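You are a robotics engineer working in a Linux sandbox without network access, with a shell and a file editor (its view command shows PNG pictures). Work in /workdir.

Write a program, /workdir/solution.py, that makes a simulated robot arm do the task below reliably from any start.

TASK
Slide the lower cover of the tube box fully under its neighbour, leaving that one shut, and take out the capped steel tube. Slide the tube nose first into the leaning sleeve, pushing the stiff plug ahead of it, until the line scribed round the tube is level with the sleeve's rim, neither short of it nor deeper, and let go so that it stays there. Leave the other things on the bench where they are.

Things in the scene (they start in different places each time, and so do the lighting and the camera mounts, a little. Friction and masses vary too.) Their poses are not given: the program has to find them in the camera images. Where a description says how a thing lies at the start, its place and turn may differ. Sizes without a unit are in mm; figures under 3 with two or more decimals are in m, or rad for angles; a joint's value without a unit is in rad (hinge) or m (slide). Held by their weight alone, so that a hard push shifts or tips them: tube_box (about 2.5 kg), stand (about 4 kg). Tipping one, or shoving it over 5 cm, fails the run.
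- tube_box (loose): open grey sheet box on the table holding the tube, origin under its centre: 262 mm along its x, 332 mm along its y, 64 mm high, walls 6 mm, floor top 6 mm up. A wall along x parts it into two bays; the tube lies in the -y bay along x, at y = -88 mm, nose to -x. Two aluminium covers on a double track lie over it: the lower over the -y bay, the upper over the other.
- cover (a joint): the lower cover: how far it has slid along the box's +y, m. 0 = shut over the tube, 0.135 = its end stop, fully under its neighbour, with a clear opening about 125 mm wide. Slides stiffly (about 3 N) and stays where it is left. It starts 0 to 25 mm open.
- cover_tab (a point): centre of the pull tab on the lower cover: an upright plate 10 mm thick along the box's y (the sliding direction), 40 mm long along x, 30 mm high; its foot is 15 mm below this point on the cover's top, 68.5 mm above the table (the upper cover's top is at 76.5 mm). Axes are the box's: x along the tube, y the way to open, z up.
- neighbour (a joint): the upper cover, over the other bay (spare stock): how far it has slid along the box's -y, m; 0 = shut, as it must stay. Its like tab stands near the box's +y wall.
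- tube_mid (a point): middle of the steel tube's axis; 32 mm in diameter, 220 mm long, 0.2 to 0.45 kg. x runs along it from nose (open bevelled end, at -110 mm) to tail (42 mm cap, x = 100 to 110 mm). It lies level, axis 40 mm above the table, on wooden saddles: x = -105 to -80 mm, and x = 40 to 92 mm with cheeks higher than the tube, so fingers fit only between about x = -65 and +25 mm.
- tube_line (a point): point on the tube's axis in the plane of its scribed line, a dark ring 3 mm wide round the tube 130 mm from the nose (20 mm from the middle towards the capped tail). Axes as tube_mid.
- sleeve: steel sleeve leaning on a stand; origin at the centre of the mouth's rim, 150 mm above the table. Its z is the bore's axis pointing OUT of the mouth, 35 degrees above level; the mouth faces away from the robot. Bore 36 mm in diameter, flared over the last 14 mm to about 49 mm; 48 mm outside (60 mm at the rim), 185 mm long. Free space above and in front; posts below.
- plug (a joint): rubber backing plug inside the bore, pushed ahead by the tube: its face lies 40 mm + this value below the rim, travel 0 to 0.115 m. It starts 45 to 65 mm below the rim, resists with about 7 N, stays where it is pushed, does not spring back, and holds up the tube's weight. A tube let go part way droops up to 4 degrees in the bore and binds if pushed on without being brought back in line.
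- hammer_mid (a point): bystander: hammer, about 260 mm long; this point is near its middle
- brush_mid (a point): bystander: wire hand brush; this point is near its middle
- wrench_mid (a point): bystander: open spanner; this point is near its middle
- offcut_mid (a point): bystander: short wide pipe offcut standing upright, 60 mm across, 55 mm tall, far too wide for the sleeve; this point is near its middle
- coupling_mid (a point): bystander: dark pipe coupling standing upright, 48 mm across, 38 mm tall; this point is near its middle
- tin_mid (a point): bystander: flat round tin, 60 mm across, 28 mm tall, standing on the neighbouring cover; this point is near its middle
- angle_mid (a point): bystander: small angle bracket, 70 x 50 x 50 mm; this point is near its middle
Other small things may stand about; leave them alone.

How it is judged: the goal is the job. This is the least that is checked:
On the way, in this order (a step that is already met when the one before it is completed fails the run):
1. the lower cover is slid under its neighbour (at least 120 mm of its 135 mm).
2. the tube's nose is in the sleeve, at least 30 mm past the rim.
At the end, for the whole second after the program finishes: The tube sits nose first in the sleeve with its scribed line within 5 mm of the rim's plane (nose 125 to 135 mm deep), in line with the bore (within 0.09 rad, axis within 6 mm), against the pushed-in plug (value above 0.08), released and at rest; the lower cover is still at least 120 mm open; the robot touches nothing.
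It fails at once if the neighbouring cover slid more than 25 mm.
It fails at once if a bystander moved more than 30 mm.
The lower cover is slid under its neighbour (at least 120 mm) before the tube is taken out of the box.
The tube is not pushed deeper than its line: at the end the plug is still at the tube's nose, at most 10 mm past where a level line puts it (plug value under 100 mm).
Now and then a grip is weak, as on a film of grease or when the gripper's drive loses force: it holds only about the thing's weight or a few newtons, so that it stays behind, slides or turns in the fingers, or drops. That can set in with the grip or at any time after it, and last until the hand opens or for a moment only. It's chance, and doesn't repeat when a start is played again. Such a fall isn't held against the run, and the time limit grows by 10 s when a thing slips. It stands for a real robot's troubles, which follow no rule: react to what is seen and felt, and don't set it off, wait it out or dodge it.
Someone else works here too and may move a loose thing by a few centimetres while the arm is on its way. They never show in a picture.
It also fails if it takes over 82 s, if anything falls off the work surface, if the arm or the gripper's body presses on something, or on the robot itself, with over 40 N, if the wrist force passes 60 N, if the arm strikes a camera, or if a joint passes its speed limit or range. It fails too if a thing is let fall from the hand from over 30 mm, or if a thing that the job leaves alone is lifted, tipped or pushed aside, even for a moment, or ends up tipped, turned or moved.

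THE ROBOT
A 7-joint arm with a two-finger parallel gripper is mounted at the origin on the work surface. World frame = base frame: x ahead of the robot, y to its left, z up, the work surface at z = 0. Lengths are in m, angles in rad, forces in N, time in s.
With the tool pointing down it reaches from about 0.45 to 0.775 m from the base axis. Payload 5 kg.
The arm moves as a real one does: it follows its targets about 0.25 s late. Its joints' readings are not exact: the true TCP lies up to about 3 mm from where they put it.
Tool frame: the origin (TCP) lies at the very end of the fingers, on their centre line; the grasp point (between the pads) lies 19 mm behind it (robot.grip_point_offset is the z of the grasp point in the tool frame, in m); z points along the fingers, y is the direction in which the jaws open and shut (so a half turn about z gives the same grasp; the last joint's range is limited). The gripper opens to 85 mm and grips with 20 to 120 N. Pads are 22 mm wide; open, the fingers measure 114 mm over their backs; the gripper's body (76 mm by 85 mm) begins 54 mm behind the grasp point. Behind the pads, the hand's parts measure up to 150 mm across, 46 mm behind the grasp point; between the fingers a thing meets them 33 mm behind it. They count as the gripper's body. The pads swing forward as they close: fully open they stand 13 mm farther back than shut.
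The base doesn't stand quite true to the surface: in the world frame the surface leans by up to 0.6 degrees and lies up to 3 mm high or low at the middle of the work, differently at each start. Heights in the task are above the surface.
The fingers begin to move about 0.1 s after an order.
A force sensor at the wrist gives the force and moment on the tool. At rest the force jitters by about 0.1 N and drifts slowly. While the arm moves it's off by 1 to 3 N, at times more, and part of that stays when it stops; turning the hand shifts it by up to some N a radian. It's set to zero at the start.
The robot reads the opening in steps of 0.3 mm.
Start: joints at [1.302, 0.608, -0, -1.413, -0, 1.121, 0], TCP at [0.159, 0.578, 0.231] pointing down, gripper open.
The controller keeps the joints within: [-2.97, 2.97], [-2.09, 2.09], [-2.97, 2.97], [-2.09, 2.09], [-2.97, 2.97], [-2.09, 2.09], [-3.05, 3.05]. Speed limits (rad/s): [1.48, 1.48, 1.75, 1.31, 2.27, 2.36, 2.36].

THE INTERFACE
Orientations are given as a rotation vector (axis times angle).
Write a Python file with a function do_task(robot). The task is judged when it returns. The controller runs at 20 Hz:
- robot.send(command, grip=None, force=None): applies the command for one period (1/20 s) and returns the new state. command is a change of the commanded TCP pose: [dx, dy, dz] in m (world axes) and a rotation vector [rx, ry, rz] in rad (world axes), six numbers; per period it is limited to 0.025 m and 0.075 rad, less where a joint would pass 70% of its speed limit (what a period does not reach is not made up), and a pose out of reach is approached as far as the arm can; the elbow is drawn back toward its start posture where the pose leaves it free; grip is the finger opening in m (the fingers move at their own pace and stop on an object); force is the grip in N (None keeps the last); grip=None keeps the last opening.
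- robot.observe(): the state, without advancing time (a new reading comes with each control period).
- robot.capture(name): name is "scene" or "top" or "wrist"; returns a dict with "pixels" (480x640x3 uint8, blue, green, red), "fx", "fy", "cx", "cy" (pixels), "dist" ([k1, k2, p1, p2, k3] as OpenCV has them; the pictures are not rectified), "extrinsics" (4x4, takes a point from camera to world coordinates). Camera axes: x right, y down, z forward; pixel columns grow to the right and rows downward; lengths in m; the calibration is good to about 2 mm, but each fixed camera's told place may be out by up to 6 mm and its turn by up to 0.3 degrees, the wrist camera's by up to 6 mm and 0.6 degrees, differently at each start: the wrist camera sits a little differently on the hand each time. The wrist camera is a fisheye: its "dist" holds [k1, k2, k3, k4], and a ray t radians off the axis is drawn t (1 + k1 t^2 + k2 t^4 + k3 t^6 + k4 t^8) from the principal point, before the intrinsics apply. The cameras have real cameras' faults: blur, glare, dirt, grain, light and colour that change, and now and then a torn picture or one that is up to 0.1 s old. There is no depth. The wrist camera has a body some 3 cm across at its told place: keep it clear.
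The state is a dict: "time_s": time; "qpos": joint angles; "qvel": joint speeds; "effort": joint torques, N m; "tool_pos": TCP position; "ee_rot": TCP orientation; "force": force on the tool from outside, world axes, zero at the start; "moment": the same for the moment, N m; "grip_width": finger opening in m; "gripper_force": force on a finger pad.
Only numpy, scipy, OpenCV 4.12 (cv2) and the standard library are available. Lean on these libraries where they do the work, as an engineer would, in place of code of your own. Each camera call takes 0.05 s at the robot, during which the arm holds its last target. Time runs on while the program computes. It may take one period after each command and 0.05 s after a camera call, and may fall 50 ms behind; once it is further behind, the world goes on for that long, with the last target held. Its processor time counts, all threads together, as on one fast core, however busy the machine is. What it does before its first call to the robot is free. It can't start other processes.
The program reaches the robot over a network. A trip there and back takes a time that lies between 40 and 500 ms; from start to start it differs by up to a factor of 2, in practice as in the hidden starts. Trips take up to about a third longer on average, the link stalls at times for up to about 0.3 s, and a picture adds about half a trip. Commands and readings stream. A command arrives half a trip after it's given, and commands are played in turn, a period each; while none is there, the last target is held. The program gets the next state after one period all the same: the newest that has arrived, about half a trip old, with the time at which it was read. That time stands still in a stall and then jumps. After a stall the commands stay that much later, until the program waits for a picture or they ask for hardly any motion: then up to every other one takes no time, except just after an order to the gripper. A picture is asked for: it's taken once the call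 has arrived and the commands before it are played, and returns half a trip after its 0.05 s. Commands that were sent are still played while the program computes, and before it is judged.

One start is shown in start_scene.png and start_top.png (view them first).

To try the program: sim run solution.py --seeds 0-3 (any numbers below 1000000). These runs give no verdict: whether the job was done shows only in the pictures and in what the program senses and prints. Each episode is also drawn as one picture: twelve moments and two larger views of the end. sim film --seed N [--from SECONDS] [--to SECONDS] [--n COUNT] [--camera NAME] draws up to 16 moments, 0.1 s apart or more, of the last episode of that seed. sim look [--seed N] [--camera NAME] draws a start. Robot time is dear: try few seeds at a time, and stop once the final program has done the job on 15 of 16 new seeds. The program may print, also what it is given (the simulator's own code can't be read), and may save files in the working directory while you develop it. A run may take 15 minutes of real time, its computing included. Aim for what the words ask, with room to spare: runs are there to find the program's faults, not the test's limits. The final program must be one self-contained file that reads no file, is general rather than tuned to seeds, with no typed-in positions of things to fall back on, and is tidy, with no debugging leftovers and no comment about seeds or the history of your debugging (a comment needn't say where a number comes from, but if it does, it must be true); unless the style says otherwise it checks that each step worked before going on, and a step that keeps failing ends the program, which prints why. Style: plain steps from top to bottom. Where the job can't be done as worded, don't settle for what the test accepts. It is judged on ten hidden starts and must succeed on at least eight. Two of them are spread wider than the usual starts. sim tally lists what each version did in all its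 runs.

View /workdir/start_scene.png

View /workdir/start_top.png

```bash
cd /workdir; ls -la; sim --help; sim run --help; sim film --help; sim look --help; nproc; python3 -c "import cv2,scipy,numpy;print(cv2.__version__,scipy.__version__,numpy.__version__)"; pip list 2>/dev/null
```

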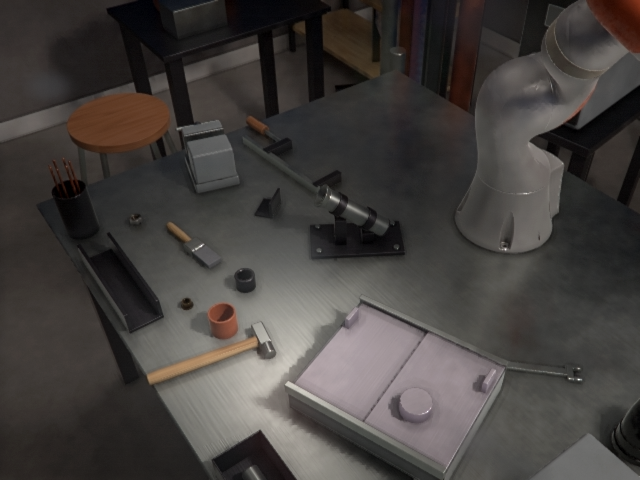

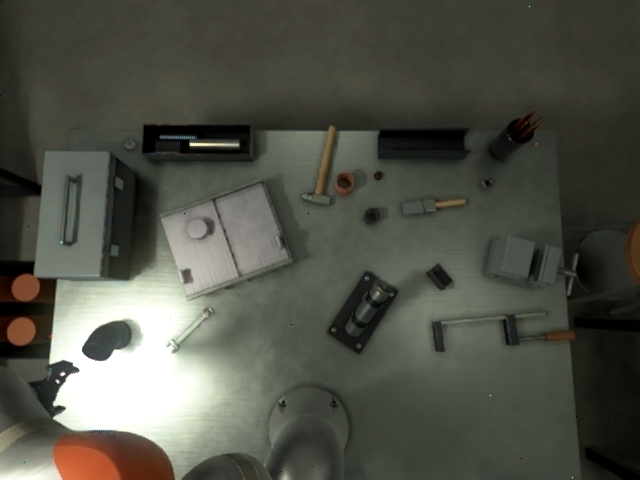

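```text
total 684
drwxr-xr-x  3 agent agent   4096 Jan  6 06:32 .
drwxr-xr-x 23 root  root    4096 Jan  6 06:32 ..
drwxr-xr-x  2 agent agent   4096 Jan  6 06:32 pics
-rw-r--r--  1 agent agent 358736 Jan  1  1970 start_scene.png
-rw-r--r--  1 agent agent 324995 Jan  1  1970 start_top.png
usage: sim [-h] {run,look,film,tally} ...

positional arguments:
  {run,look,film,tally}

options:
  -h, --help            show this help message and exit
usage: sim run [-h] [--seeds SEEDS] [--film] program

positional arguments:
  program

options:
  -h, --help     show this help message and exit
  --seeds SEEDS
  --film
usage: sim film [-h] [--seed SEED] [--from START] [--to STOP] [--n N]
                [--camera CAMERA]

options:
  -h, --help       show this help message and exit
  --seed SEED
  --from START
  --to STOP
  --n N
  --camera CAMERA
usage: sim look [-h] [--seed SEED] [--camera CAMERA]

options:
  -h, --help       show this help message and exit
  --seed SEED
  --camera CAMERA
4
4.12.0 1.16.1 2.3.5
```

```bash
cd /workdir; for s in 0 1 2 3 4 5; do sim look --seed $s; done; sim look --seed 0 --camera wrist; ls pics; sim tally
```

```text
picture: /workdir/pics/look_1.png
picture: /workdir/pics/look_2.png
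picture: /workdir/pics/look_3.png
picture: /workdir/pics/look_4.png
picture: /workdir/pics/look_5.png
picture: /workdir/pics/look_6.png
picture: /workdir/pics/look_7.png
look_1.png
look_2.png
look_3.png
look_4.png
look_5.png
look_6.png
look_7.png
no runs yet
```

```bash
cd /workdir; python3 -c "
import cv2,numpy as np
I=[cv2.imread(f'pics/look_{i}.png') for i in range(1,8)]
print([i.shape for i in I])
cv2.imwrite('m.png',np.vstack([np.hstack(I[0:3]),np.hstack(I[3:6])]))"
```

View /workdir/m.png

View /workdir/pics/look_7.png

```text
[(480, 640, 3), (480, 640, 3), (480, 640, 3), (480, 640, 3), (480, 640, 3), (480, 640, 3), (480, 640, 3)]
```

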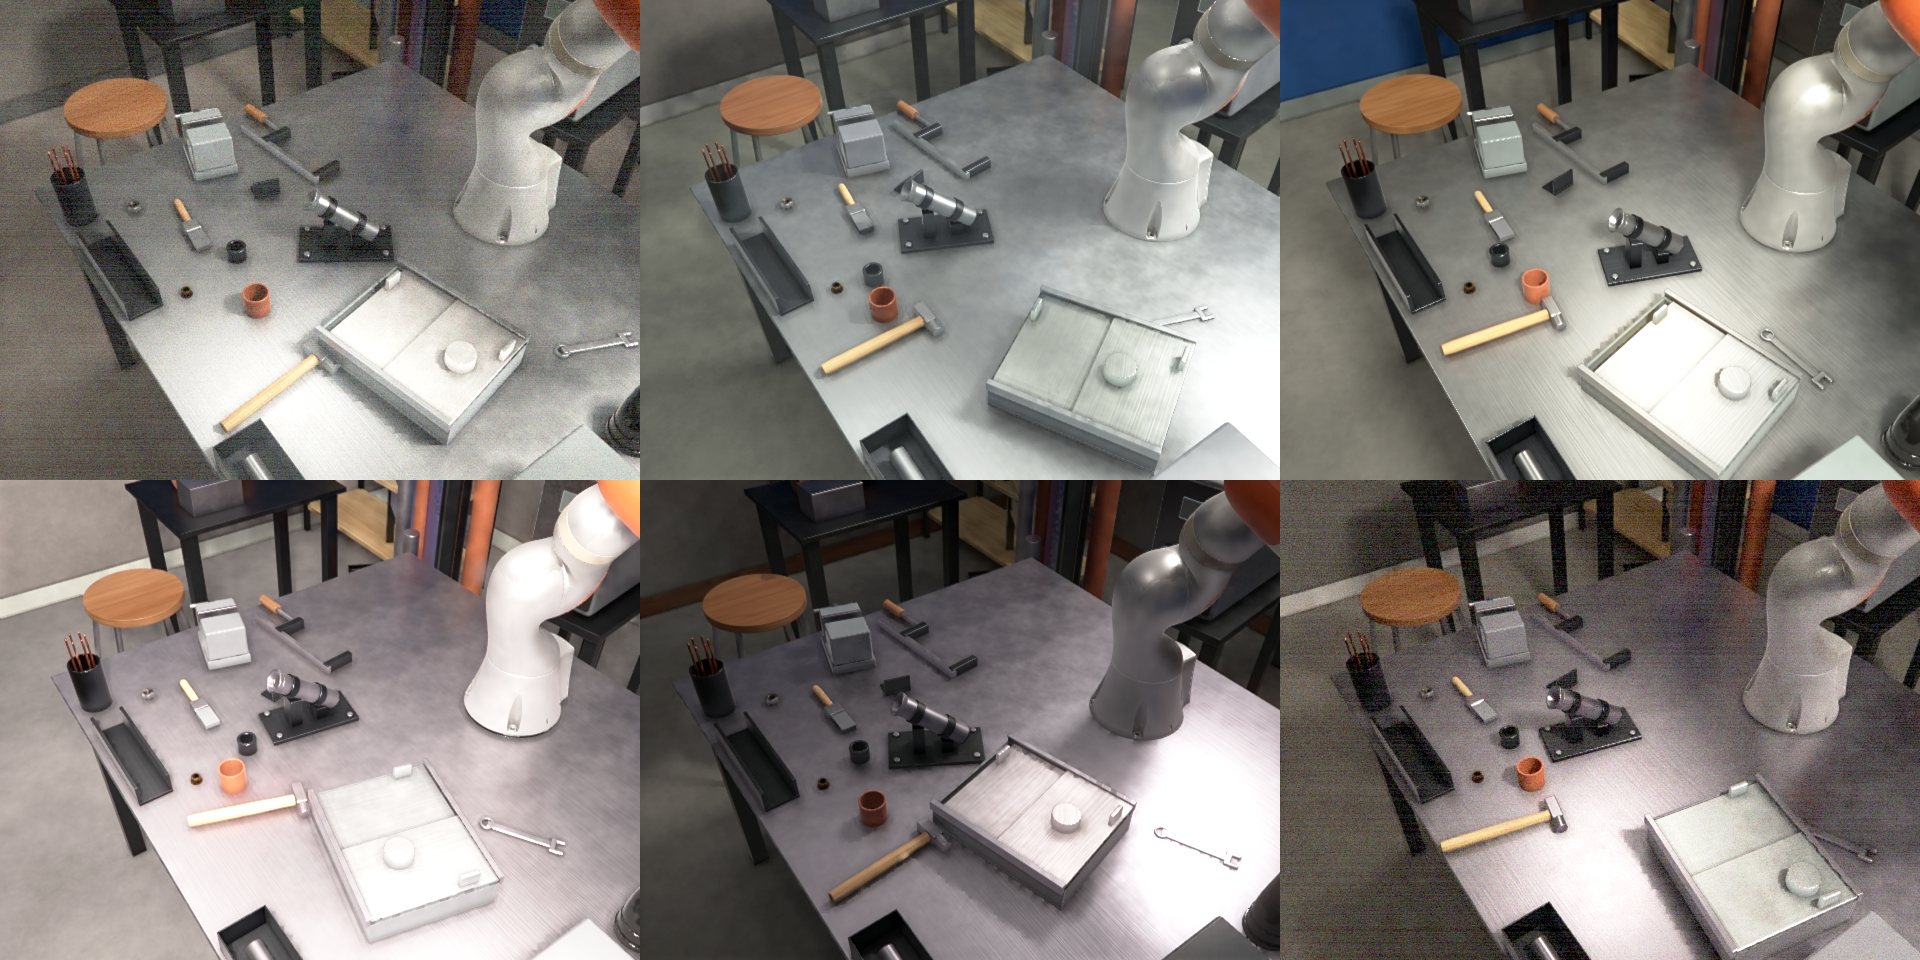

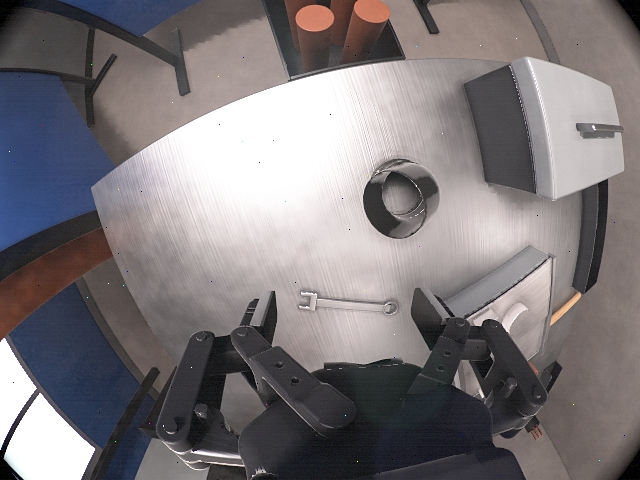

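```bash
cd /workdir; mkdir -p data; cat > probe0.py <<'E'
import numpy as np, pickle, time, os
def do_task(robot):
    np.set_printoptions(precision=4,suppress=True)
    s=robot.observe(); print(s, robot.grip_point_offset, [a for a in dir(robot) if a[0]!='_'])
    out=[]
    for n in ['top','scene','wrist','top','scene']:
        c=robot.capture(n); c['name']=n; c['state']=robot.observe(); out.append(c)
        print(n,c['state']['time_s'],{k:v for k,v in c.items() if k not in('pixels','state')})
    i=len(os.listdir('data'))
    pickle.dump(out,open(f'data/p0_{i}.pkl','wb'))
E
time sim run probe0.py --seeds 0; ls data pics
for s in 0 1 2 3 4 5; do sim look --seed $s --camera top; done
```

```text
seed 0: ran (2.33 s)
  peaks (forces smoothed over 0.04 s; joint_speed as a share of its limit): {'wrist_N': 0.03, 'joint_speed': 0.0}
  printed:
    {'time_s': 0.0, 'qpos': array([ 1.302 ,  0.6078,  0.    , -1.4132,  0.    ,  1.1206,  0.    ]), 'qvel': array([-0.001 , -0.0004, -0.0007, -0.0002,  0.0006,  0.0016,  0.0001]), 'effort': array([ -0.1164, -58.4702,  -0.4717,  23.8759,  -0.637 ,   0.016 ,
             0.0101]), 'tool_pos': array([0.1593, 0.5784, 0.2313]), 'ee_rot': array([ 2.4991,  1.9037, -0.    ]), 'force': array([0., 0., 0.]), 'moment': array([-0.0031, -0.002 , -0.0047]), 'gripper_force': 0.0, 'grip_width': 0.08536500000000001} -0.0187 ['Unreachable', 'capture', 'grip_point_offset', 'observe', 'send']
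    top 0.15 {'fx': 399.5, 'fy': 399.5, 'cx': 318.1, 'cy': 258.2, 'dist': array([0.0319, 0.    , 0.    , 0.    , 0.    ]), 'extrinsics': array([[ 0.011 , -0.9894,  0.145 ,  0.338 ],
           [-0.9999, -0.0101,  0.0069, -0.0391],
           [-0.0054, -0.1451, -0.9894,  1.2568],
           [ 0.    ,  0.    ,  0.    ,  1.    ]]), 'name': 'top'}
    scene 0.375 {'fx': 662.2, 'fy': 662.2, 'cx': 337.2, 'cy': 257.1, 'dist': array([0.0486, 0.    , 0.    , 0.    , 0.    ]), 'extrinsics': array([[-0.8081,  0.4093, -0.4236,  1.1155],
           [ 0.589 ,  0.5742, -0.5687,  0.798 ],
           [ 0.0105, -0.709 , -0.7051,  1.1351],
           [ 0.    ,  0.    ,  0.    ,  1.    ]]), 'name': 'scene'}
    wrist 0.5917 {'fx': 247.98000000000002, 'fy': 248.108, 'cx': 318.444, 'cy': 239.408, 'dist': array([-0.0232,  0.0014, -0.0012, -0.0002]), 'extrinsics': array([[ 0.9644, -0.2519, -0.081 ,  0.166 ],
           [-0.2646, -0.9186, -0.2936,  0.6569],
           [-0.0004,  0.3045, -0.9525,  0.3749],
           [ 0.    ,  0.    ,  0.    ,  1.    ]]), 'name': 'wrist'}
    top 0.7833 {'fx': 399.5, 'fy': 399.5, 'cx': 318.1, 'cy': 258.2, 'dist': array([0.0319, 0.    , 0.    , 0.    , 0.    ]), 'extrinsics': array([[ 0.011 , -0.9894,  0.145 ,  0.338 ],
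           [-0.9999, -0.0101,  0.0069, -0.0391],
           [-0.0054, -0.1451, -0.9894,  1.2568],
           [ 0.    ,  0.    ,  0.    ,  1.    ]]), 'name': 'top'}
    scene 0.975 {'fx': 662.2, 'fy': 662.2, 'cx': 337.2, 'cy': 257.1, 'dist': array([0.0486, 0.    , 0.    , 0.    , 0.    ]), 'extrinsics': array([[-0.8081,  0.4093, -0.4236,  1.1155],
           [ 0.589 ,  0.5742, -0.5687,  0.798 ],
           [ 0.0105, -0.709 , -0.7051,  1.1351],
           [ 0.    ,  0.    ,  0.    ,  1.    ]]), 'name': 'scene'}
1 run
data:
p0_0.pkl

pics:
look_1.png
look_2.png
look_3.png
look_4.png
look_5.png
look_6.png
look_7.png
picture: /workdir/pics/look_8.png
picture: /workdir/pics/look_9.png
picture: /workdir/pics/look_10.png
picture: /workdir/pics/look_11.png
picture: /workdir/pics/look_12.png
picture: /workdir/pics/look_13.png

real	0m5.702s
user	0m0.029s
sys	0m0.004s
```

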